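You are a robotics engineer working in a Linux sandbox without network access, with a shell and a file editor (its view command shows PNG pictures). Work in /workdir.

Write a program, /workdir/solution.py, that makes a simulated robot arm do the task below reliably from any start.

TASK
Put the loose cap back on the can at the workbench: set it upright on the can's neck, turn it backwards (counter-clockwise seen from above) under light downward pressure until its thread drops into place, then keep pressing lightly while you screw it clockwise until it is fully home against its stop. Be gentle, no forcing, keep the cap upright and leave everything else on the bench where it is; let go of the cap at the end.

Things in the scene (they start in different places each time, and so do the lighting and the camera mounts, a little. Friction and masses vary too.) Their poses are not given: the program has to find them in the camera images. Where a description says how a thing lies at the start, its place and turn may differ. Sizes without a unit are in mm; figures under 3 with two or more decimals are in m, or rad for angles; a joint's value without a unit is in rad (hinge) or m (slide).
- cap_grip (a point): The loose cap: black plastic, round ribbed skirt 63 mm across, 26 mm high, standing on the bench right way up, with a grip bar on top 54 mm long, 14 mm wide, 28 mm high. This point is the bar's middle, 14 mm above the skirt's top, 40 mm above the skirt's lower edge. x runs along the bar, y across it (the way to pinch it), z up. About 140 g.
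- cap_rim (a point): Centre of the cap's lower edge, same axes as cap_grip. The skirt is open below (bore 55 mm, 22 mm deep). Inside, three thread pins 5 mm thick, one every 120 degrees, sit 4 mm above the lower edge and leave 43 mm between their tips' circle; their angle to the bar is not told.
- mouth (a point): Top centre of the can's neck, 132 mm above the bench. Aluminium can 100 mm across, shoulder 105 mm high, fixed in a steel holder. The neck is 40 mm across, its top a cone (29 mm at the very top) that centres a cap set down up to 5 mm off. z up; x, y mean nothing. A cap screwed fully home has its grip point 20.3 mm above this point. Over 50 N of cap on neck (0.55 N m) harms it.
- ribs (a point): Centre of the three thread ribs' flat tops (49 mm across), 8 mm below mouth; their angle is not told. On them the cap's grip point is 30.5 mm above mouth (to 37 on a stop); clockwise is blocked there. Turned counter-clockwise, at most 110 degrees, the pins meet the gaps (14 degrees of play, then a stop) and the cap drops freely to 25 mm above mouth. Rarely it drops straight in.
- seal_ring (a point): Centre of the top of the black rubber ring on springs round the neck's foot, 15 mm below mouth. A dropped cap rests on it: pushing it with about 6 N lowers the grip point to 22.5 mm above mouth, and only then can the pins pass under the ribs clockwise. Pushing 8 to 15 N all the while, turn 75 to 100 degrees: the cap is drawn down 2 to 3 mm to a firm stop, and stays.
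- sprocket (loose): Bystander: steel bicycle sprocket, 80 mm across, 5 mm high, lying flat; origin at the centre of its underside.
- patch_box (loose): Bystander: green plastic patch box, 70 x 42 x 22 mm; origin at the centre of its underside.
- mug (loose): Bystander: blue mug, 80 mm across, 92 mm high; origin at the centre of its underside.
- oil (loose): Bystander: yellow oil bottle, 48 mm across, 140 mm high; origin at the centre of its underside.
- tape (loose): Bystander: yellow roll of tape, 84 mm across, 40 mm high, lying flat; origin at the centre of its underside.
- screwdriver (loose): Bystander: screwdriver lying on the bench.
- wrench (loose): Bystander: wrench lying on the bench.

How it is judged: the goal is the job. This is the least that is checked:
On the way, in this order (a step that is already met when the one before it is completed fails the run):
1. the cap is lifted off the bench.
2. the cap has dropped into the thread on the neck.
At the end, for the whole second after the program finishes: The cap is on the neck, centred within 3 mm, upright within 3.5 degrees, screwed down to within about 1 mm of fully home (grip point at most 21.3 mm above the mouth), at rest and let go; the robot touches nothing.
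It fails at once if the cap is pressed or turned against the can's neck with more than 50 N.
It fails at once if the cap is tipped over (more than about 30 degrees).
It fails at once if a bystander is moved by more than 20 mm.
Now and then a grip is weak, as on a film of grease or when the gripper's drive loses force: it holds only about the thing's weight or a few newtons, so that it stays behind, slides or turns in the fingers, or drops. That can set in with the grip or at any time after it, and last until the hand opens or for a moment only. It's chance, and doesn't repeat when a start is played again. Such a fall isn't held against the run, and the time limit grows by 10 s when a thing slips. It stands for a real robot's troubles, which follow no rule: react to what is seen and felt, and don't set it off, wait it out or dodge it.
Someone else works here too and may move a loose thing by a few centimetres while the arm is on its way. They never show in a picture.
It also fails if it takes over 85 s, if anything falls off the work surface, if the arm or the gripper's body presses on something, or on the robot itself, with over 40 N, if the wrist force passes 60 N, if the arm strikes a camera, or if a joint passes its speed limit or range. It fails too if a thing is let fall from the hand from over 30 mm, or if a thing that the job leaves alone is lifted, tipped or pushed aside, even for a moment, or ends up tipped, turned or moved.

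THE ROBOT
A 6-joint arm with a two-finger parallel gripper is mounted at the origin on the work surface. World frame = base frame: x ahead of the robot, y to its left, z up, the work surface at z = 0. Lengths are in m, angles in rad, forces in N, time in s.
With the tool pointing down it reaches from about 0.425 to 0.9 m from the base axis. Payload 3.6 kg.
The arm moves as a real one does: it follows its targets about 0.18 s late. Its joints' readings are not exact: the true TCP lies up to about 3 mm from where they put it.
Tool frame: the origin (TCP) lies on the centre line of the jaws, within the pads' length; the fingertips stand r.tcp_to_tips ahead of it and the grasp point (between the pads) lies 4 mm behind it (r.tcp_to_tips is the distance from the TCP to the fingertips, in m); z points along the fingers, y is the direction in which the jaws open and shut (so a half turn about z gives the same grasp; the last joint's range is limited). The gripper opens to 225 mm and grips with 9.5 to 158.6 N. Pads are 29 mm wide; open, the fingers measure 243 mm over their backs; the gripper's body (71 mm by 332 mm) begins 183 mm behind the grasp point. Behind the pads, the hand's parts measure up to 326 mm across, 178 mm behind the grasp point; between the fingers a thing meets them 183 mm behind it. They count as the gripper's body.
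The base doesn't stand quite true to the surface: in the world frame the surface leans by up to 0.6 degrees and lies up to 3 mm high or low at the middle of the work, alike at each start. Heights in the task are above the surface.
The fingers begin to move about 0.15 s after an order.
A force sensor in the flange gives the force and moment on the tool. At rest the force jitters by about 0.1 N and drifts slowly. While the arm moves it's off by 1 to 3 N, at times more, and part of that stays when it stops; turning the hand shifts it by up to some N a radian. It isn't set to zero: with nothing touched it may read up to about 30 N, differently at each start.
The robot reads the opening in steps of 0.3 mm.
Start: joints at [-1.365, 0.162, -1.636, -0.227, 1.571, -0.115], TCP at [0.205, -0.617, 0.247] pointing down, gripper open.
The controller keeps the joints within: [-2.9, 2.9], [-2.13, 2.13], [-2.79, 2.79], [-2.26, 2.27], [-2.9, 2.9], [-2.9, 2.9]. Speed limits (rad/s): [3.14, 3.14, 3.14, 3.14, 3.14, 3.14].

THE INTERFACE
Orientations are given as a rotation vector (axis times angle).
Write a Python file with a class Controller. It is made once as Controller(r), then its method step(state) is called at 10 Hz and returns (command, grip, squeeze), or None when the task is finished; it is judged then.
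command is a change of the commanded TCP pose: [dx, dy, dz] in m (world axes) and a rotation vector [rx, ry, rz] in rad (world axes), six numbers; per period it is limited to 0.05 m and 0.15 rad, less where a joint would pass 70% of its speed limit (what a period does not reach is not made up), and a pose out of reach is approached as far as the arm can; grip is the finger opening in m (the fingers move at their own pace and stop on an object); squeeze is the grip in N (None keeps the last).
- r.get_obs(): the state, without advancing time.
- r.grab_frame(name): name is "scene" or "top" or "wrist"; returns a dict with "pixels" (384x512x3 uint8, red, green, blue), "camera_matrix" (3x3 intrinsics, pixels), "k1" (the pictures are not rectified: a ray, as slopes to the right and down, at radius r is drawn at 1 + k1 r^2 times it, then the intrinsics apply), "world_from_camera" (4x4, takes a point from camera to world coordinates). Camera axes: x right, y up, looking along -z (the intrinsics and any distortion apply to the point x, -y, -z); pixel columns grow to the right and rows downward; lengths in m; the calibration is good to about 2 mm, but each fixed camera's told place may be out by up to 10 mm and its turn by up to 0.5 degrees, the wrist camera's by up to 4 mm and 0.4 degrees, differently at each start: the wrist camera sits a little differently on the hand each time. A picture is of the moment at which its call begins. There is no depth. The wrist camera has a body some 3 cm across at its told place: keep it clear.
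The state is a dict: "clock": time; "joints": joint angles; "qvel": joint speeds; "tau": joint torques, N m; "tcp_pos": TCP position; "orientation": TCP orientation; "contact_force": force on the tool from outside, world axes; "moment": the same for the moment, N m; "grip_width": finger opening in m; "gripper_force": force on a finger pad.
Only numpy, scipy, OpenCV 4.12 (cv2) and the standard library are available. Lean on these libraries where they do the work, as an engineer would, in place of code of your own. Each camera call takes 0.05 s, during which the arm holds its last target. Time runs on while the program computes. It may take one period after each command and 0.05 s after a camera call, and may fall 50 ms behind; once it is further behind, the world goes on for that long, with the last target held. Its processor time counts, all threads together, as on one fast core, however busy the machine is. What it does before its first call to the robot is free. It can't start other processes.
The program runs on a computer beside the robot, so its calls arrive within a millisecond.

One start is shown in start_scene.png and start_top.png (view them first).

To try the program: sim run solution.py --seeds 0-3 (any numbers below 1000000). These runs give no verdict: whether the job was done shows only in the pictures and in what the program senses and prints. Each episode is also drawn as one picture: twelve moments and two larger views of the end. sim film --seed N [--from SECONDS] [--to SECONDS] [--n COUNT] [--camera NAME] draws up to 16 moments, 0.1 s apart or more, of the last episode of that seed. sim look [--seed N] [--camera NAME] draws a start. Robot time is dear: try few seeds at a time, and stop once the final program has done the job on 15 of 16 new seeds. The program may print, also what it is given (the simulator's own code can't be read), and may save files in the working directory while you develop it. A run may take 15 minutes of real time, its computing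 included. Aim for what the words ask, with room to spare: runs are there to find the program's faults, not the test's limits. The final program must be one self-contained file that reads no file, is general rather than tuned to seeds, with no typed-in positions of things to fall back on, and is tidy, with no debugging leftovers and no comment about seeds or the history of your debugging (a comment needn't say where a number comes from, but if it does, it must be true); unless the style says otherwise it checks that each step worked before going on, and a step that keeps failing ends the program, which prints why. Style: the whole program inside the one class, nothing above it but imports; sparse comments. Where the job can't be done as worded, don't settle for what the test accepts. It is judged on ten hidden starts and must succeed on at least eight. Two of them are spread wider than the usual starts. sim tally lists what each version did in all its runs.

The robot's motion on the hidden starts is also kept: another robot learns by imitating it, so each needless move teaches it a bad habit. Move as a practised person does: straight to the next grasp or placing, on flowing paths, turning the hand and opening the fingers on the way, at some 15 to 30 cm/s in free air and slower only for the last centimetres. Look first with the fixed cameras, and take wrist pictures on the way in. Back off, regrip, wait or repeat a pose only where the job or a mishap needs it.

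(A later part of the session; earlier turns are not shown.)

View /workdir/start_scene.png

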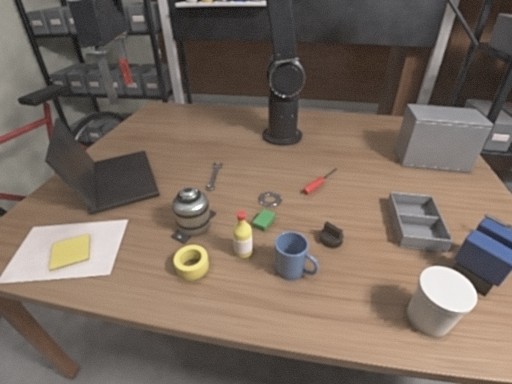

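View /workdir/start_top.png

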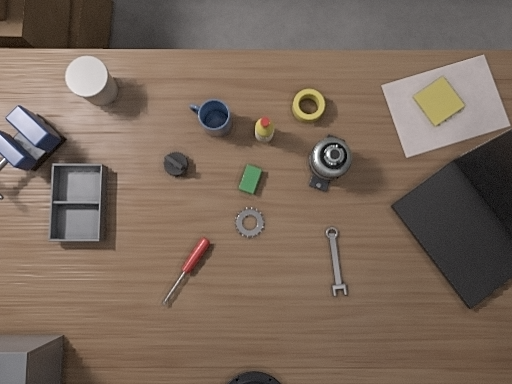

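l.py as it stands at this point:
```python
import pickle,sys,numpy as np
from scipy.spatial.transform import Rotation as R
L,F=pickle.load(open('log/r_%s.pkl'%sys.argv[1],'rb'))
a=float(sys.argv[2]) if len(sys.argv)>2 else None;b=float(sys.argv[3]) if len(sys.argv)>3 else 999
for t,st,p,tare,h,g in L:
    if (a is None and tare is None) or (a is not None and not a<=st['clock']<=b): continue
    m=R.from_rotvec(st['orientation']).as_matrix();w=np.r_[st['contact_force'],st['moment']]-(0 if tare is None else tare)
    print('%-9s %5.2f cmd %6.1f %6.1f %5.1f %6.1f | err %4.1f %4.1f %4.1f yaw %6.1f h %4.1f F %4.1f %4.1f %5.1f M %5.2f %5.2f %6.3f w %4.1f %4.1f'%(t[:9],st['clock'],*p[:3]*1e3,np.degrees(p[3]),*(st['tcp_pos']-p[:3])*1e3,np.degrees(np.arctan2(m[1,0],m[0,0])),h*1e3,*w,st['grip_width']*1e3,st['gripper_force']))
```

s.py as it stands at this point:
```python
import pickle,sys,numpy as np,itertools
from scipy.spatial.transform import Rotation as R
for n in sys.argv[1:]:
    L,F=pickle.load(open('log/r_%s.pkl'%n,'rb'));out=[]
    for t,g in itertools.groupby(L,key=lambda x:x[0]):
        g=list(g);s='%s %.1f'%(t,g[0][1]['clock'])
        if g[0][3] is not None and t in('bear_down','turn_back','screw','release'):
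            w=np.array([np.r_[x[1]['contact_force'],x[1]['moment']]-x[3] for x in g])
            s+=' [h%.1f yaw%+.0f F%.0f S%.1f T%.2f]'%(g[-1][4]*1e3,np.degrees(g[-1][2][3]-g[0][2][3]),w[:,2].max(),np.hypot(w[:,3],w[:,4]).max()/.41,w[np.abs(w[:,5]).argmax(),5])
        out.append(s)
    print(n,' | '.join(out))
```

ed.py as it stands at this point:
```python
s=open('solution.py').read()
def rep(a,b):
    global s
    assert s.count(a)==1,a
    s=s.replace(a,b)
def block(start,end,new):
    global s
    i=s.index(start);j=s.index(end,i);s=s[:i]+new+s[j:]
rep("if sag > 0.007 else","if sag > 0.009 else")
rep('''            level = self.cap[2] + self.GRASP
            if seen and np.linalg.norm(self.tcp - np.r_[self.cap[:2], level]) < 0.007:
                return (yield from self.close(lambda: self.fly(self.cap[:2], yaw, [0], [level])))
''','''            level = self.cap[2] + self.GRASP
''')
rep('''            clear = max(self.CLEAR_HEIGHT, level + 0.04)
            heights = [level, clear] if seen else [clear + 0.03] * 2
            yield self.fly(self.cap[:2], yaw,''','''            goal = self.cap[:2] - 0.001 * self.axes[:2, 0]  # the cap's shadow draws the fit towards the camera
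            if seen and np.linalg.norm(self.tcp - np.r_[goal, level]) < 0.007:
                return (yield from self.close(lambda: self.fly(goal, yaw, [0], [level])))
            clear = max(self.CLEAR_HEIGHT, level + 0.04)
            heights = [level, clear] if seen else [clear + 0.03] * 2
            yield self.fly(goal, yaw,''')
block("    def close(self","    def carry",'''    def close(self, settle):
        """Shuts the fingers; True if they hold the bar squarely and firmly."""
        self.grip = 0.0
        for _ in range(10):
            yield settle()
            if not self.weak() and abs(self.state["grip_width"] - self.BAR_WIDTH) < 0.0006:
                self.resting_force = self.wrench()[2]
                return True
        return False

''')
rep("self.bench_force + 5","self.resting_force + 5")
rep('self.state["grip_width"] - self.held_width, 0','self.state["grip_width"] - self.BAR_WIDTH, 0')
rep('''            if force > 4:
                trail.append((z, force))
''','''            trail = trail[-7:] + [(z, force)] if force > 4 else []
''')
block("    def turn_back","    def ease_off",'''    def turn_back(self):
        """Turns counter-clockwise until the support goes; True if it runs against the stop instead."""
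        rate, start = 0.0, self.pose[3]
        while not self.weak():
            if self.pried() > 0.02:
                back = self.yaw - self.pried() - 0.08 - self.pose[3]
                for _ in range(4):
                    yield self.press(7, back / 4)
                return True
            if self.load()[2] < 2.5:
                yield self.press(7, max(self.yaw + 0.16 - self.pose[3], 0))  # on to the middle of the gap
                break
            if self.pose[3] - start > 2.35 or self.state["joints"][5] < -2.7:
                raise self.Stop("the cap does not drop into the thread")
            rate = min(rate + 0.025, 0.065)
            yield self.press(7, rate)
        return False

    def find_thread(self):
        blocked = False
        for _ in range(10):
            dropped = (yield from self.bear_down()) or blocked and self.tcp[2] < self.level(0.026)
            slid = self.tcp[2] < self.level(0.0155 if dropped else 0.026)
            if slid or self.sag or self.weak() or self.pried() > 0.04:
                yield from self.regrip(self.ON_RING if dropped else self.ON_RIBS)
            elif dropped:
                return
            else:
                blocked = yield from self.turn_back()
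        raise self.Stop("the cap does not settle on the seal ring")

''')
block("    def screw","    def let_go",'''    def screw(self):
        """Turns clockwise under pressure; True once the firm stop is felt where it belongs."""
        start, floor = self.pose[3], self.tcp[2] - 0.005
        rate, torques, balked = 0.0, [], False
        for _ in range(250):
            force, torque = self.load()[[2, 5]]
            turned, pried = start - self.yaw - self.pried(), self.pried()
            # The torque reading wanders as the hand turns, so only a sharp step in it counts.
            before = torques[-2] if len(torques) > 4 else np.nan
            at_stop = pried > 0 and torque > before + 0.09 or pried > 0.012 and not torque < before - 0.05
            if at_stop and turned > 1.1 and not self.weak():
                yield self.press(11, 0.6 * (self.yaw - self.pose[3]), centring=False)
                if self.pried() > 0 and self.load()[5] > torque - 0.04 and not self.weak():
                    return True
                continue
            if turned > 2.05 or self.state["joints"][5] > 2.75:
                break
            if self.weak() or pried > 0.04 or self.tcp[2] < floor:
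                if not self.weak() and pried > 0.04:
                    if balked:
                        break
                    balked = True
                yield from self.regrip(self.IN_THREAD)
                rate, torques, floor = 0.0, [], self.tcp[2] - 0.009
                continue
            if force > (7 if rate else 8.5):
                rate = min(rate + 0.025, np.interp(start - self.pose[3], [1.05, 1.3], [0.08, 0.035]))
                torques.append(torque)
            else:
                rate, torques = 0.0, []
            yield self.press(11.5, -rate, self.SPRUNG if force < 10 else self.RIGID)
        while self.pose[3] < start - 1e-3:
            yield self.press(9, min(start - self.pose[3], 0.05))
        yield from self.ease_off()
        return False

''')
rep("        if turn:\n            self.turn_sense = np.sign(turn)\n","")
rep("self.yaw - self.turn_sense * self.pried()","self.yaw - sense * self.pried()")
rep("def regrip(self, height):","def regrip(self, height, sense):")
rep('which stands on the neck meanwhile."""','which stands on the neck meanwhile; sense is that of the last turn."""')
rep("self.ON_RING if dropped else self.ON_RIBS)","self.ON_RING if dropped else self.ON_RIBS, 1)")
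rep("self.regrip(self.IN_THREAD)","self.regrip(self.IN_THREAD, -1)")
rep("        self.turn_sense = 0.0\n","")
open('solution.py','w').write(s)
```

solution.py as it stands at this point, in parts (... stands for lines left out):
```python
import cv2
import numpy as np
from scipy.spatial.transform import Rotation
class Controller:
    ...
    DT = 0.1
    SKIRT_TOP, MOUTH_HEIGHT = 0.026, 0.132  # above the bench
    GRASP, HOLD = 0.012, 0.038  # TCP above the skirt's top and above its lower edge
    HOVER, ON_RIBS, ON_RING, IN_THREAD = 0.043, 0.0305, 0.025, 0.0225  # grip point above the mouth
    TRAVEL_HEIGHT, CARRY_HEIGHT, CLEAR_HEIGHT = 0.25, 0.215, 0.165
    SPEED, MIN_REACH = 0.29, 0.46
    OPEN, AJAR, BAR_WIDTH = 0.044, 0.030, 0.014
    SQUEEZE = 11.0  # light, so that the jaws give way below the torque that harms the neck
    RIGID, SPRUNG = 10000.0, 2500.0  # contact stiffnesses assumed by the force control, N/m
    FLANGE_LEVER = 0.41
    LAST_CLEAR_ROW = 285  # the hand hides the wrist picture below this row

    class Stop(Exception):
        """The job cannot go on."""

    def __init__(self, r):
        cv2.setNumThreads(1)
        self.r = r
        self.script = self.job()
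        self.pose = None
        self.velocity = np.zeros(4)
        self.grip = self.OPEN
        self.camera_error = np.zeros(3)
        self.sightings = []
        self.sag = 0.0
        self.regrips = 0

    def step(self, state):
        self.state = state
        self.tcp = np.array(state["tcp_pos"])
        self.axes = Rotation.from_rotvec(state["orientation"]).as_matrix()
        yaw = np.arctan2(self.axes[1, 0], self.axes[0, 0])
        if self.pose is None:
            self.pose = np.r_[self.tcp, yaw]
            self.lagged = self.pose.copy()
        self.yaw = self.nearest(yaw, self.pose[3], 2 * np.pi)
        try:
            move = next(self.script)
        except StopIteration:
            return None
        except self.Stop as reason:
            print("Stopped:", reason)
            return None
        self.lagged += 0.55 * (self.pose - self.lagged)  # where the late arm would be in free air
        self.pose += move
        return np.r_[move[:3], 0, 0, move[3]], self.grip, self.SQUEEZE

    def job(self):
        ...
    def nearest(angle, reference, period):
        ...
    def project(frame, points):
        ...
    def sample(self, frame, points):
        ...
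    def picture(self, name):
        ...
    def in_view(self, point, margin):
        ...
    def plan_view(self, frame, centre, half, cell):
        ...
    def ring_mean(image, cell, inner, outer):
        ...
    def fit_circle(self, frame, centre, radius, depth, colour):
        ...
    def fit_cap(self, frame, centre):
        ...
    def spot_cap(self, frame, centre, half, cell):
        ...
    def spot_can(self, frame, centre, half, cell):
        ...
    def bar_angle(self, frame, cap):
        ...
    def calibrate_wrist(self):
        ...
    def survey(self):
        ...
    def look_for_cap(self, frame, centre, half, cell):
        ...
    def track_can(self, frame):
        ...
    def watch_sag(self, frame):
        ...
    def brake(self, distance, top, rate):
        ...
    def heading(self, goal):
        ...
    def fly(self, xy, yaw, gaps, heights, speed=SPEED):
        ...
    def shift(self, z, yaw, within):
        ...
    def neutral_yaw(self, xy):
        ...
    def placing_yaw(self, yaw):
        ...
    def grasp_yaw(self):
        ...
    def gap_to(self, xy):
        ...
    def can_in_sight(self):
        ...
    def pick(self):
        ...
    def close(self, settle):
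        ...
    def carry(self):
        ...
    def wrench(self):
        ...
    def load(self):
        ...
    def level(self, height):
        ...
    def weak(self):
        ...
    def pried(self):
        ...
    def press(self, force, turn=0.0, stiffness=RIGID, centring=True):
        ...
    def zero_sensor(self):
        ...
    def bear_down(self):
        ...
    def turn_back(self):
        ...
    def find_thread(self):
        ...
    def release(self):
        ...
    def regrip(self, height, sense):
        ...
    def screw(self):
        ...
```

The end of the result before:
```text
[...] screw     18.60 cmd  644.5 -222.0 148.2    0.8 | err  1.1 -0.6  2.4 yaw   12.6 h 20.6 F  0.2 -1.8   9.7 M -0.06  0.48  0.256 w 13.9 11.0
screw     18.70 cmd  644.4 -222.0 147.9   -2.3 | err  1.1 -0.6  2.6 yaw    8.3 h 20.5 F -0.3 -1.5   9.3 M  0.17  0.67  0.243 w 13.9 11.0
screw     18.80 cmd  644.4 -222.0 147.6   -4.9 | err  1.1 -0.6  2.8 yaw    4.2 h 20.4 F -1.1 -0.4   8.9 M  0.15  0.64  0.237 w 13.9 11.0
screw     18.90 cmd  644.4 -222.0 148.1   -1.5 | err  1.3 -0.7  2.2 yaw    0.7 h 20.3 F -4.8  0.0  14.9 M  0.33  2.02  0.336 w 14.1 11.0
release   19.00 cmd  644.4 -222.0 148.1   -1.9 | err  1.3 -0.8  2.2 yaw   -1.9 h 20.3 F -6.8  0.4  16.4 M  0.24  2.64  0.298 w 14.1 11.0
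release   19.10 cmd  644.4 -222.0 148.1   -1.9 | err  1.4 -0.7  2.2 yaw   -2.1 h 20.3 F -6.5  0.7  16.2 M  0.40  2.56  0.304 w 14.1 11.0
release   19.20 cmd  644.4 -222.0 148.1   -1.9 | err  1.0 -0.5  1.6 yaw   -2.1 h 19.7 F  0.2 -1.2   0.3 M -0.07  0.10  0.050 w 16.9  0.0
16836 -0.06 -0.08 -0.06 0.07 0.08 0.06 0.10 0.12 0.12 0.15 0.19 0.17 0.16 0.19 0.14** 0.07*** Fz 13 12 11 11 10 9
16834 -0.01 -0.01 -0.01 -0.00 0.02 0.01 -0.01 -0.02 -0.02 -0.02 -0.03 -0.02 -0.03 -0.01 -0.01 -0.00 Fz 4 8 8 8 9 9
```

```bash
cd /workdir; cat > fin.py <<'E'
import pickle,sys,numpy as np
from scipy.spatial.transform import Rotation as R
for grp in sys.argv[1:]:
    name,ns=grp.split(':')
    for n in ns.split(','):
        L,F=pickle.load(open('log/r_%s.pkl'%n,'rb'))
        ks=[k for k,x in enumerate(L) if x[0]=='screw'];i=ks[-1]
        yaw=lambda x:np.degrees(np.arctan2(*R.from_rotvec(x[1]['orientation']).as_matrix()[1::-1,0]))
        free=np.mean([x[1]['moment'][2] for x in L[i+5:i+8]])
        print('seed',name,n,'start %.1f end %.1f'%(yaw(L[ks[0]]),yaw(L[i+2])),'T',' '.join('%.2f%s'%(x[1]['moment'][2]-free,'*'*int((x[1]['grip_width']-.0138)/.00028)) for x in L[i-5:i+3]),'Fz',' '.join('%.0f'%(x[1]['contact_force'][2]-x[3][2]) for x in L[i-3:i+3]),'side %.1f'%(np.linalg.norm(L[i-2][1]['moment'][:2]-L[i-2][3][3:5])/.41))
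E
python3 fin.py 0:15352,19748 1:19752 2:15354,19753 4:22095 9:27221 16:5496,16832 17:5501,16834 18:8511,16836 19:8609,16838 20:9247,17426 21:9593,17430; python3 l.py 16836 14.1 17.4 | cut -c1-130
```

```bash
cd /workdir; sed -n '/# Working by feel/,$p' solution.py
```

```text
seed 0 15352 start 29.8 end -67.1 T 0.29* 0.29* 0.33* 0.36* 0.37* 0.37* 0.38* 0.38* Fz 11 11 11 11 11 11 side 3.7
seed 0 19748 start 23.5 end -66.7 T 0.19 0.20 0.20 0.19 0.26 0.37* 0.38*** 0.38**** Fz 11 11 12 12 15 13 side 0.3
seed 1 19752 start -15.6 end -96.2 T 0.19* 0.17* 0.17* 0.21* 0.19* 0.30* 0.30* 0.33* Fz 14 12 13 17 17 17 side 4.3
seed 2 15354 start -24.9 end -111.8 T 0.26* 0.30* 0.34* 0.32* 0.34* 0.25* 0.24* 0.23* Fz 13 12 12 11 11 11 side 5.8
seed 2 19753 start -24.5 end -111.6 T 0.13 0.13 0.12 0.14 0.14 0.27* 0.30* 0.33* Fz 11 11 11 12 12 12 side 0.8
seed 4 22095 start -39.3 end -115.7 T 0.14 0.15 0.16 0.19 0.20 0.31* 0.31* 0.30* Fz 11 11 12 18 20 20 side 2.8
seed 9 27221 start -55.5 end -147.3 T 0.28 0.28 0.29 0.36* 0.38* 0.37** 0.35** 0.35** Fz 13 17 19 19 18 19 side 2.5
seed 16 5496 start 13.3 end -78.4 T 0.20 0.20 0.22 0.21 0.24 0.31* 0.32* 0.37* Fz 11 12 10 8 9 10 side 0.8
seed 16 16832 start 18.3 end -77.5 T 0.21 0.21 0.20 0.19 0.25 0.31* 0.32* 0.33* Fz 10 10 11 10 10 10 side 1.0
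seed 17 5501 start 8.3 end -97.0 T 0.27 0.25 0.25 0.23 0.23 0.37* 0.33** 0.37** Fz 12 13 12 12 10 11 side 0.7
seed 17 16834 start -3.1 end -97.0 T 0.24 0.24 0.26 0.22 0.33 0.37* 0.35** 0.40** Fz 11 11 12 12 17 16 side 0.5
seed 18 8511 start 69.2 end -24.7 T 0.21 0.24 0.19 0.22 0.22 0.31* 0.37** 0.38** Fz 11 12 12 13 11 11 side 0.3
seed 18 16836 start 67.5 end -2.1 T 0.23 0.20 0.20 0.19 0.18 0.28* 0.24* 0.25* Fz 10 9 9 15 16 16 side 1.7
seed 19 8609 start 0.3 end -78.5 T 0.27 0.23 0.25 0.22 0.29* 0.32* 0.32** 0.33** Fz 13 13 17 19 19 19 side 6.2
seed 19 16838 start 6.3 end -86.9 T 0.31* 0.32* 0.32* 0.33* 0.33* 0.39** 0.35** 0.34** Fz 16 16 16 14 15 13 side 4.2
seed 20 9247 start 9.9 end -82.6 T 0.25 0.26 0.24 0.24 0.23 0.33* 0.34* 0.36* Fz 11 12 11 12 12 12 side 0.0
seed 20 17426 start 13.5 end -83.0 T 0.22 0.23 0.19 0.20 0.22 0.35* 0.33* 0.36** Fz 11 11 11 11 13 13 side 0.6
seed 21 9593 start 42.2 end -53.9 T 0.15 0.15 0.15 0.17 0.19 0.38* 0.42** 0.44** Fz 10 11 10 10 10 11 side 0.2
seed 21 17430 start 38.5 end -53.9 T 0.18 0.18 0.21 0.20 0.28* 0.39** 0.45*** 0.44*** Fz 11 10 13 15 14 13 side 0.3
bear_down 14.10 cmd  644.6 -221.4 149.6   67.6 | err  0.5 -0.9  1.9 yaw   67.5 h 21.6 F  0.8 -1.0   8.4 M  0.31  0.89  0.084 w 13.
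screw     14.20 cmd  644.6 -221.4 149.4   66.1 | err  0.5 -1.0  1.9 yaw   67.5 h 21.2 F  1.2 -1.1   8.9 M  0.29  0.85  0.070 w 13.
screw     14.30 cmd  644.5 -221.4 149.1   63.3 | err  0.6 -1.0  1.9 yaw   67.5 h 21.0 F  1.3 -0.8   9.1 M  0.27  0.81  0.091 w 13.
screw     14.40 cmd  644.5 -221.4 148.9   59.0 | err  0.6 -1.0  1.9 yaw   67.1 h 20.8 F  1.3 -1.5   9.3 M  0.02  0.57  0.218 w 13.
screw     14.50 cmd  644.5 -221.4 148.8   54.4 | err  0.8 -1.1  2.0 yaw   65.1 h 20.8 F  2.6 -1.1   9.7 M  0.09  0.15  0.223 w 13.
screw     14.60 cmd  644.5 -221.4 148.5   49.8 | err  0.9 -1.1  2.2 yaw   61.9 h 20.7 F  2.9 -0.5   9.5 M  0.02  0.03  0.206 w 13.
screw     14.70 cmd  644.5 -221.4 148.3   45.2 | err  0.9 -1.1  2.3 yaw   57.8 h 20.6 F  1.6 -1.8   9.4 M  0.00 -0.00  0.250 w 13.
screw     14.80 cmd  644.5 -221.4 148.4   40.7 | err  1.0 -1.1  2.0 yaw   53.4 h 20.4 F  1.7 -0.9  10.2 M  0.02  0.02  0.263 w 13.
screw     14.90 cmd  644.5 -221.4 148.0   36.1 | err  1.0 -1.1  2.3 yaw   48.9 h 20.3 F  2.5 -2.1   9.1 M  0.03  0.00  0.270 w 13.
screw     15.00 cmd  644.5 -221.4 148.2   31.5 | err  1.0 -1.2  2.1 yaw   44.3 h 20.2 F  1.7 -1.6  10.3 M  0.04  0.10  0.294 w 13.
screw     15.10 cmd  644.5 -221.4 148.2   26.9 | err  1.1 -1.2  2.0 yaw   39.8 h 20.2 F  1.9 -1.9  12.6 M  0.09  0.14  0.336 w 13.
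screw     15.20 cmd  644.5 -221.4 148.2   22.3 | err  1.2 -1.2  2.1 yaw   35.2 h 20.3 F  2.2 -2.3  11.5 M  0.05  0.03  0.321 w 13.
screw     15.30 cmd  644.5 -221.4 148.2   17.7 | err  1.2 -1.2  2.1 yaw   30.6 h 20.2 F  1.6 -1.2  11.1 M  0.05  0.04  0.306 w 13.
screw     15.40 cmd  644.5 -221.4 148.2   13.2 | err  1.2 -1.3  2.1 yaw   26.0 h 20.3 F  1.1 -2.4  10.8 M  0.04  0.02  0.336 w 13.
release   15.50 cmd  644.5 -221.4 148.2   21.4 | err  1.2 -1.2  2.1 yaw   21.4 h 20.2 F  0.3 -0.6  10.0 M -0.08  0.07  0.289 w 14.
release   15.60 cmd  644.5 -221.4 148.2   21.4 | err  1.2 -1.2  2.1 yaw   17.8 h 20.2 F  1.1 -1.2   9.4 M  0.01  0.06  0.213 w 14.
release   15.70 cmd  644.5 -221.4 148.2   21.4 | err  0.8 -1.1  1.5 yaw   18.7 h 19.6 F  1.5 -1.7   0.2 M -0.08  0.09  0.111 w 17.
shift     15.80 cmd  645.3 -222.1 155.2   22.4 | err -0.6 -0.0 -6.5 yaw   20.3 h 18.7 F  1.6 -1.5   0.5 M -0.02  0.01  0.137 w 27.
shift     15.90 cmd  645.3 -222.1 160.8   22.4 | err -0.6  0.0 -12.2 yaw   21.1 h 18.6 F  1.1 -1.5   0.9 M -0.02  0.03  0.150 w 29
shift     16.00 cmd  645.3 -222.1 162.5   22.4 | err -2.5  0.9 -14.9 yaw   21.8 h 17.6 F  1.2 -1.0  -0.5 M  0.05  0.05  0.145 w 29
shift     16.10 cmd  645.3 -222.1 162.5   22.4 | err -3.1  1.2 -12.5 yaw   22.1 h 20.0 F  1.3 -0.8  -1.5 M -0.03 -0.01  0.146 w 29
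shift     16.20 cmd  645.3 -222.1 162.5   22.4 | err -1.7  0.5 -6.9 yaw   22.3 h 25.6 F  2.0 -1.5   0.4 M -0.06 -0.05  0.126 w 29.
shift     16.30 cmd  645.3 -222.1 155.7   22.4 | err -0.8  0.1  3.6 yaw   22.3 h 29.3 F  2.0 -1.4   0.5 M -0.04 -0.03  0.131 w 29.
shift     16.40 cmd  645.3 -222.1 152.5   22.4 | err -0.5 -0.0  8.2 yaw   22.3 h 30.7 F  0.7 -1.3   0.5 M -0.01  0.01  0.136 w 29.
shift     16.50 cmd  645.3 -222.1 152.5   22.4 | err  0.1 -0.3  8.5 yaw   22.4 h 31.0 F  0.5 -0.9  -0.8 M  0.03  0.14  0.153 w 29.
shift     16.60 cmd  645.3 -222.1 152.5   22.4 | err  2.4 -1.4  9.4 yaw   22.4 h 31.9 F  1.6 -2.2   0.9 M -0.05 -0.03  0.142 w 29.
shift     16.70 cmd  645.3 -222.1 152.5   22.4 | err  1.9 -1.2  7.0 yaw   22.4 h 29.5 F  1.7 -1.3   0.7 M -0.03  0.05  0.134 w 29.
shift     16.80 cmd  645.3 -222.1 152.5   22.4 | err  1.0 -0.8  4.3 yaw   22.4 h 26.8 F  1.1 -1.8  -0.5 M -0.03  0.04  0.144 w 29.
shift     16.90 cmd  645.3 -222.1 152.5   22.4 | err  0.6 -0.6  2.6 yaw   22.3 h 25.1 F  1.2 -1.7   0.3 M -0.03  0.03  0.133 w 29.
close     17.00 cmd  645.3 -222.1 152.5   22.4 | err  0.4 -0.4  1.6 yaw   22.4 h 24.1 F  1.1 -1.3   0.8 M -0.02  0.02  0.132 w 29.
close     17.10 cmd  645.3 -222.1 152.5   22.4 | err  0.2 -0.4  1.1 yaw   22.4 h 23.6 F  1.5 -1.5   1.0 M -0.03  0.04  0.135 w 29.
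close     17.20 cmd  645.3 -222.1 152.5   22.4 | err  0.1 -0.3  0.8 yaw   22.4 h 23.3 F  1.6 -0.9   1.1 M -0.01  0.01  0.140 w 27.
close     17.30 cmd  645.3 -222.1 152.5   22.4 | err  0.1 -0.3  0.6 yaw   22.4 h 23.1 F  1.8 -0.7   0.5 M -0.10 -0.09  0.117 w 15.
screw     17.40 cmd  645.3 -222.1 151.9   22.4 | err  0.1 -0.4  1.3 yaw   22.4 h 23.2 F  0.8 -1.2   2.1 M -0.08  0.31  0.065 w 13.
```

```text
    # Working by feel

    def wrench(self):
        return np.r_[self.state["contact_force"], self.state["moment"]]

    def load(self):
        return self.wrench() - self.tare

    def level(self, height):
        """The TCP's z for a height of the grip point above the mouth."""
        return self.MOUTH_HEIGHT + height + self.GRASP - 0.014

    def weak(self):
        return self.state["gripper_force"] < 0.6 * self.SQUEEZE

    def pried(self):
        """The angle by which the bar has turned in the jaws, forcing them apart."""
        return max(self.state["grip_width"] - self.BAR_WIDTH, 0) / 0.025

    def press(self, force, turn=0.0, stiffness=RIGID, centring=True):
        """One period's move that pushes down with this force and yields to side loads."""
        load = self.load()
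        side = np.array([-load[4], load[3]]) / self.FLANGE_LEVER  # the moments drift less than the side forces
        size = np.linalg.norm(side)
        slide = centring * side / max(size, 1e-9) * np.clip(8e-5 * (size - 1.2), 0, 0.0005)
        rise = 0.5 * ((load[2] - force) / stiffness + self.lagged[2] - self.pose[2])
        rise = -0.0008 if load[2] < 1.5 else np.clip(rise, -0.0006, 0.0008)
        return np.r_[slide, rise, turn]

    def zero_sensor(self):
        for _ in range(4):
            readings = []
            for _ in range(3):
                yield np.array([0, 0, -0.0006, 0])
                readings.append(self.wrench())
            self.tare = np.mean(readings[1:], 0)
            if self.tare[2] < self.resting_force + 5:
                return
            # It touches already, so it hangs lower than it seemed.
            yield from self.shift(self.tcp[2] + 0.012, self.yaw, 0.002)
        raise self.Stop("the cap meets something above the neck")

    def bear_down(self):
        """Lowers the cap until it bears; True if what it bears on gives like the sprung seal ring."""
        touched, trail = None, []
        for _ in range(90):
            force, z = self.load()[2], self.tcp[2]
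            if force > 8.5:
                if len(trail) < 3:
                    return False
                heights, forces = np.transpose(trail)
                return np.ptp(heights) > 0.0015 and 600 < -np.polyfit(heights, forces, 1)[0] < 3500
            if z < self.level(0.006):
                break
            touched = (touched or z) if force > 2 else None
            trail = trail[-7:] + [(z, force)] if force > 4 else []
            yield self.press(11.5, stiffness=self.SPRUNG if touched and touched - z > 0.0007 else self.RIGID)
        raise self.Stop("the cap does not come to bear on the neck")

    def turn_back(self):
        """Turns counter-clockwise until the support goes; True if it runs against the stop instead."""
        rate, start, floor = 0.0, self.pose[3], self.tcp[2] - 0.0012
        while not self.weak():
            if self.pried() > 0.02:
                back = self.yaw - self.pried() - 0.08 - self.pose[3]
                for _ in range(4):
                    yield self.press(7, back / 4)
                return True
            if self.load()[2] < 3.5 or self.tcp[2] < floor:
                yield self.press(7, max(self.yaw + 0.16 - self.pose[3], 0))  # on to the middle of the gap
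                break
            if self.pose[3] - start > 2.35 or self.state["joints"][5] < -2.7:
                raise self.Stop("the cap does not drop into the thread")
            rate = min(rate + 0.025, 0.065)
            yield self.press(7, rate)
        return False

    def find_thread(self):
        blocked = False
        for _ in range(10):
            dropped = (yield from self.bear_down()) or blocked and self.tcp[2] < self.level(0.026)
            low, high = (0.0155, 0.030) if dropped else (0.026, 0.040)
            if not self.level(low) < self.tcp[2] < self.level(high) or self.weak() or self.pried() > 0.04:
                yield from self.regrip(self.ON_RING if dropped else self.ON_RIBS, 1)
            elif dropped:
                return
            else:
                blocked = yield from self.turn_back()
        raise self.Stop("the cap does not settle on the seal ring")

    def release(self):
        self.grip = self.AJAR
        yield np.array([0, 0, 0, self.yaw - self.pose[3]])
        for _ in range(15):
            if self.state["grip_width"] > self.AJAR - 0.008:
                return
            yield np.zeros(4)
        raise self.Stop("the fingers do not open")

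    def regrip(self, height, sense):
        """Takes a fresh hold of the cap, which stands on the neck meanwhile; sense is that of the last turn."""
        self.regrips += 1
        if self.regrips > 5:
            raise self.Stop("the cap keeps slipping in the fingers")
        print("Taking a fresh hold of the cap.")
        yaw, z = self.yaw - sense * self.pried(), self.level(height)
        yield from self.release()
        if self.tcp[2] < z + 0.004:
            yield from self.shift(z + 0.01, yaw, 0.005)
        yield from self.shift(z, yaw, 0.002)
        if not (yield from self.close(lambda: np.zeros(4))) and self.state["grip_width"] < 0.009:
            raise self.Stop("the cap is no longer between the fingers")

    def screw(self):
        """Turns clockwise under pressure; True once the firm stop is felt where it belongs."""
        start, floor = self.pose[3], self.tcp[2] - 0.005
        rate, torques, balked = 0.0, [], False
        for _ in range(250):
            force, torque = self.load()[[2, 5]]
            turned, pried = start - self.yaw - self.pried(), self.pried()
            # The torque reading wanders as the hand turns, so only a sharp step in it counts.
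            before = torques[-2] if len(torques) > 4 else np.nan
            at_stop = pried > 0 and torque > before + 0.09 or pried > 0.012 and not torque < before - 0.05
            if at_stop and turned > 1.1 and not self.weak():
                yield self.press(11, 0.6 * (self.yaw - self.pose[3]), centring=False)
                if self.pried() > 0 and self.load()[5] > torque - 0.04 and not self.weak():
                    return True
                continue
            if turned > 2.05 or self.state["joints"][5] > 2.75:
                break
            if self.weak() or pried > 0.04 or self.tcp[2] < floor:
                if not self.weak() and pried > 0.04:
                    if balked:
                        break
                    balked = True
                yield from self.regrip(self.IN_THREAD, -1)
                rate, torques, floor = 0.0, [], self.tcp[2] - 0.009
                continue
            if force > (7 if rate else 8.5):
                rate = min(rate + 0.025, np.interp(start - self.pose[3], [1.02, 1.25, 1.52], [0.08, 0.04, 0.024]))
                torques.append(torque)
            else:
                rate, torques = 0.0, []
            yield self.press(11.5, -rate, self.SPRUNG if force < 10 else self.RIGID)
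        while self.pose[3] < start - 1e-3:
            yield self.press(9, min(start - self.pose[3], 0.05))
        yield from self.regrip(self.ON_RING, 1)
        return False
```

```bash
cd /workdir; cat > ed4.py <<'E'
exec(open('ed.py').read().split('rep("if sag')[0])
block("    def screw","        while self.pose[3] < start",'''    def screw(self):
        """Turns clockwise under pressure; True once the firm stop is felt where it belongs."""
        start, floor = self.pose[3], self.tcp[2] - 0.005
        rate, torques, snag = 0.0, [], -np.inf
        for _ in range(250):
            force, torque = self.load()[[2, 5]]
            pried = self.pried()
            turned = start - self.yaw - pried
            # The torque reading wanders as the hand turns, so only a sharp step in it counts.
            before = torques[-2] if len(torques) > 4 else None
            stepped = before is not None and torque > before + 0.09
            slack = self.weak() or before is not None and torque < before - 0.05
            blocked = not slack and (pried > 0.012 or pried > 0 and stepped)
            # An early block is taken for the stop only if it is still there after a fresh hold.
            same_snag = turned < snag + 0.09
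            if blocked and (turned > 1.45 or same_snag and turned > 1.25):
                yield self.press(self.SCREW_FORCE, 0.6 * (self.yaw - self.pose[3]))
                if self.pried() > 0 and self.load()[5] > torque - 0.04 and not self.weak():
                    return True
                continue
            if turned > 2.05 or self.state["joints"][5] > 2.75:
                break
            if self.weak() or pried > 0.03 or self.tcp[2] < floor:
                if blocked:
                    if same_snag:
                        break
                    snag, self.squeeze = turned, self.SQUEEZE + 1.5
                yield from self.regrip(self.IN_THREAD, -1)
                rate, torques, floor = 0.0, [], self.tcp[2] - 0.009
                continue
            if force > (7 if rate else 9):
                rate = min(rate + 0.025, np.interp(start - self.pose[3], [1.1, 1.33, 1.55], [0.075, 0.04, 0.024]))
                torques.append(torque)
            else:
                rate, torques = 0.0, []
            yield self.press(self.SCREW_FORCE, -rate, self.SPRUNG if force < 10.3 else self.RIGID)
''')
rep("def press(self, force, turn=0.0, stiffness=RIGID, centring=True):","def press(self, force, turn=0.0, stiffness=RIGID):")
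rep("slide = centring * side","slide = side")
rep("    RIGID, SPRUNG =","    SEEK_FORCE, SCREW_FORCE = 7.0, 12.0  # on the neck, the cap's own weight included\n    RIGID, SPRUNG =")
rep("self.press(7, back / 4)","self.press(self.SEEK_FORCE, back / 4)")
rep("                yield self.press(7, max(self.yaw + 0.16 - self.pose[3], 0))  # on to the middle of the gap","                rest = max(self.yaw + 0.16 - self.pose[3], 0)  # on to the middle of the gap\n                yield self.press(self.SEEK_FORCE, rest)")
rep("self.press(7, rate)","self.press(self.SEEK_FORCE, rate)")
rep("self.press(9, min(start","self.press(self.SCREW_FORCE, min(start")
rep('''            touched = (touched or z) if force > 2 else None
''','''            if self.weak() and z < self.level(self.ON_RIBS + 0.001):
                return False
            touched = (touched or z) if force > (0.8 if touched else 1.5) else None
''')
rep('''            yield self.press(11.5, stiffness=self.SPRUNG if touched and touched - z > 0.0007 else self.RIGID)
''','''            giving = touched and touched - z > 0.0007
            yield self.press(self.SCREW_FORCE, stiffness=self.SPRUNG if giving else self.RIGID)
''')
rep("self.regrips > 5","self.regrips > 8")
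rep("        for _ in range(10):\n            dropped","        for _ in range(14):\n            dropped")
rep("        self.grip = self.OPEN\n        self.camera_error","        self.grip, self.squeeze = self.OPEN, self.SQUEEZE\n        self.camera_error")
rep("self.grip, self.SQUEEZE\n\n    def job","self.grip, self.squeeze\n\n    def job")
open('solution.py','w').write(s)
E
python3 ed4.py
cat > dev.sh <<'E'
cat solution.py ${2:-wrap.txt} > dev.py; sim run dev.py --seeds $1 > out.txt; grep -v drawn out.txt | sed 's/(forces.*limit)//' | while read l; do case "$l" in LOG*) python3 s.py ${l#LOG }; python3 fin.py -:${l#LOG } 2>/dev/null;; printed:) ;; *) echo "$l";; esac; done; grep drawn out.txt | head -1
E
sed -i 's/for grp in sys.argv\[1:\]:/for grp in sys.argv[1:]:/' fin.py
bash dev.sh 1,4,9,18,19,22,23,24
```

```text
seed 1: ran (18.45 s)
peaks : {'wrist_N': 12.77, 'joint_speed': 0.25}
The cap is home.
21622 pick 0.0 | close 5.2 | carry 5.7 | zero_sensor 9.3 | bear_down 9.7 [h21.8 yaw+0 F8 S5.2 T0.30] | screw 13.3 [h20.1 yaw-87 F13 S3.7 T0.51] | release 16.1 [h19.7 yaw+0 F12 S5.0 T0.57] | shift 16.4 |  17.1
seed - 21622 start -15.5 end -102.6 T 0.17 0.16 0.18 0.19 0.26* 0.33* 0.37* 0.38* Fz 11 12 12 12 12 12 side 0.3
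seed 4: ran (17.35 s)
peaks : {'wrist_N': 19.46, 'joint_speed': 0.31}
The cap is home.
21621 pick 0.0 | close 4.3 | carry 4.8 | zero_sensor 8.2 | bear_down 8.4 [h21.5 yaw+0 F8 S2.0 T0.03] | screw 11.7 [h19.3 yaw-96 F21 S3.8 T0.52] | release 15.2 [h18.8 yaw+0 F15 S2.0 T0.57] | shift 15.4 |  16.1
seed - 21621 start -39.3 end -135.8 T 0.29* 0.28* 0.30* 0.29* 0.35* 0.37** 0.38*** 0.42*** Fz 20 20 20 16 15 15 side 0.7
seed 9: ran (19.35 s)
peaks : {'wrist_N': 19.3, 'joint_speed': 0.24}; upsets: ['cap was moved 22 mm at 3.4 s']
Taking a fresh hold of the cap.
The cap is home.
21624 pick 0.0 | close 4.8 | carry 5.3 | zero_sensor 7.7 | bear_down 8.0 [h21.8 yaw+0 F8 S3.0 T-0.10] | screw 11.3 [h19.4 yaw-87 F20 S5.5 T0.19] | release 13.9 [h18.7 yaw+0 F21 S3.0 T-0.26] | shift 14.2 | close 15.3 | screw 15.8 [h21.1 yaw-12 F15 S4.3 T-0.33] | release 17.1 [h20.6 yaw+0 F15 S4.6 T-0.26] | shift 17.4 |  18.1
seed - 21624 start -55.5 end -148.6 T 0.22 0.20 0.20 0.22 0.28 0.32* 0.31* 0.34* Fz 10 10 13 15 15 15 side 1.4
seed 18: ran (19.4 s)
peaks : {'wrist_N': 19.96, 'joint_speed': 0.31}; upsets: ['cap was moved 35 mm at 2.9 s']
The cap is home.
21623 pick 0.0 | close 4.6 | carry 5.1 | zero_sensor 7.9 | bear_down 8.2 [h31.6 yaw+0 F8 S2.8 T0.04] | turn_back 10.0 [h31.4 yaw+76 F11 S2.6 T0.10] | bear_down 12.2 [h21.7 yaw+0 F8 S2.4 T0.09] | screw 14.1 [h20.1 yaw-91 F18 S4.2 T0.35] | release 17.2 [h19.2 yaw+0 F20 S3.7 T0.29] | shift 17.5 |  18.1
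seed - 21623 start 67.5 end -23.3 T 0.33 0.32 0.33 0.31 0.36* 0.36** 0.37** 0.36*** Fz 16 17 18 16 19 20 side 2.7
seed 19: ran (18.95 s)
peaks : {'wrist_N': 16.72, 'joint_speed': 0.31}
The cap is home.
23671 pick 0.0 | close 4.5 | carry 5.0 | zero_sensor 7.5 | bear_down 7.8 [h30.6 yaw+0 F8 S2.7 T0.03] | turn_back 9.4 [h30.3 yaw+69 F11 S5.0 T-0.11] | bear_down 11.4 [h21.2 yaw+0 F8 S5.8 T0.17] | screw 13.2 [h19.1 yaw-95 F15 S6.0 T0.36] | release 16.6 [h18.9 yaw+0 F15 S7.9 T0.20] | shift 16.9 |  17.6
seed - 23671 start 7.6 end -87.1 T 0.29 0.27 0.26 0.24 0.28 0.34* 0.31* 0.29* Fz 14 14 14 15 15 15 side 4.2
seed 22: ran (17.0 s)
peaks : {'wrist_N': 16.66, 'joint_speed': 0.27}
The cap is home.
23674 pick 0.0 | close 4.5 | carry 5.0 | zero_sensor 7.0 | bear_down 7.3 [h34.5 yaw+0 F5 S1.5 T-0.04] | turn_back 8.5 [h34.3 yaw+47 F9 S2.3 T0.19] | bear_down 9.9 [h24.8 yaw+0 F8 S2.5 T0.28] | screw 11.6 [h23.0 yaw-91 F13 S3.4 T0.43] | release 14.7 [h22.4 yaw+0 F17 S4.4 T0.41] | shift 15.0 |  15.7
seed - 23674 start -2.5 end -93.5 T 0.21 0.21 0.20 0.22 0.27 0.38* 0.38** 0.36** Fz 11 12 12 12 12 17 side 1.5
seed 23: ran (20.1 s)
peaks : {'wrist_N': 18.44, 'joint_speed': 0.24}; upsets: ['cap was moved 27 mm at 1.6 s']
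Taking a fresh hold of the cap.
The cap is home.
23677 pick 0.0 | close 3.7 | carry 4.2 | zero_sensor 8.1 | bear_down 8.4 [h25.7 yaw+0 F7 S4.9 T-0.37] | release 11.3 [h24.2 yaw+0 F9 S5.0 T-0.36] | shift 11.6 | close 12.8 | bear_down 13.2 [h27.6 yaw+0 F8 S1.3 T-0.16] | screw 14.2 [h24.7 yaw-98 F20 S3.1 T-0.79] | release 17.8 [h24.0 yaw+0 F18 S1.7 T-1.20] | shift 18.1 |  18.8
seed - 23677 start -29.0 end -127.4 T 0.46* 0.45* 0.43* 0.41* 0.42* 0.40*** 0.37*** 0.37*** Fz 17 16 20 19 18 18 side 3.1
seed 24: ran (17.5 s)
peaks : {'wrist_N': 13.87, 'joint_speed': 0.3}; upsets: ['cap was moved 35 mm at 2.8 s']
The cap is home.
24398 pick 0.0 | close 4.8 | carry 5.3 | zero_sensor 7.5 | bear_down 7.8 [h30.7 yaw+0 F6 S1.3 T0.02] | turn_back 9.5 [h30.5 yaw+24 F11 S2.4 T-0.07] | bear_down 10.3 [h20.9 yaw+0 F8 S2.3 T0.05] | screw 12.1 [h19.2 yaw-91 F13 S3.4 T0.26] | release 15.2 [h18.5 yaw+0 F15 S2.4 T0.27] | shift 15.5 |  16.2
seed - 24398 start -11.7 end -102.6 T 0.19 0.20 0.19 0.18 0.27* 0.36** 0.37*** 0.38*** Fz 13 13 12 11 10 15 side 2.7
8 run
seed 1 drawn, picture: /workdir/pics/film_54_1.png
```

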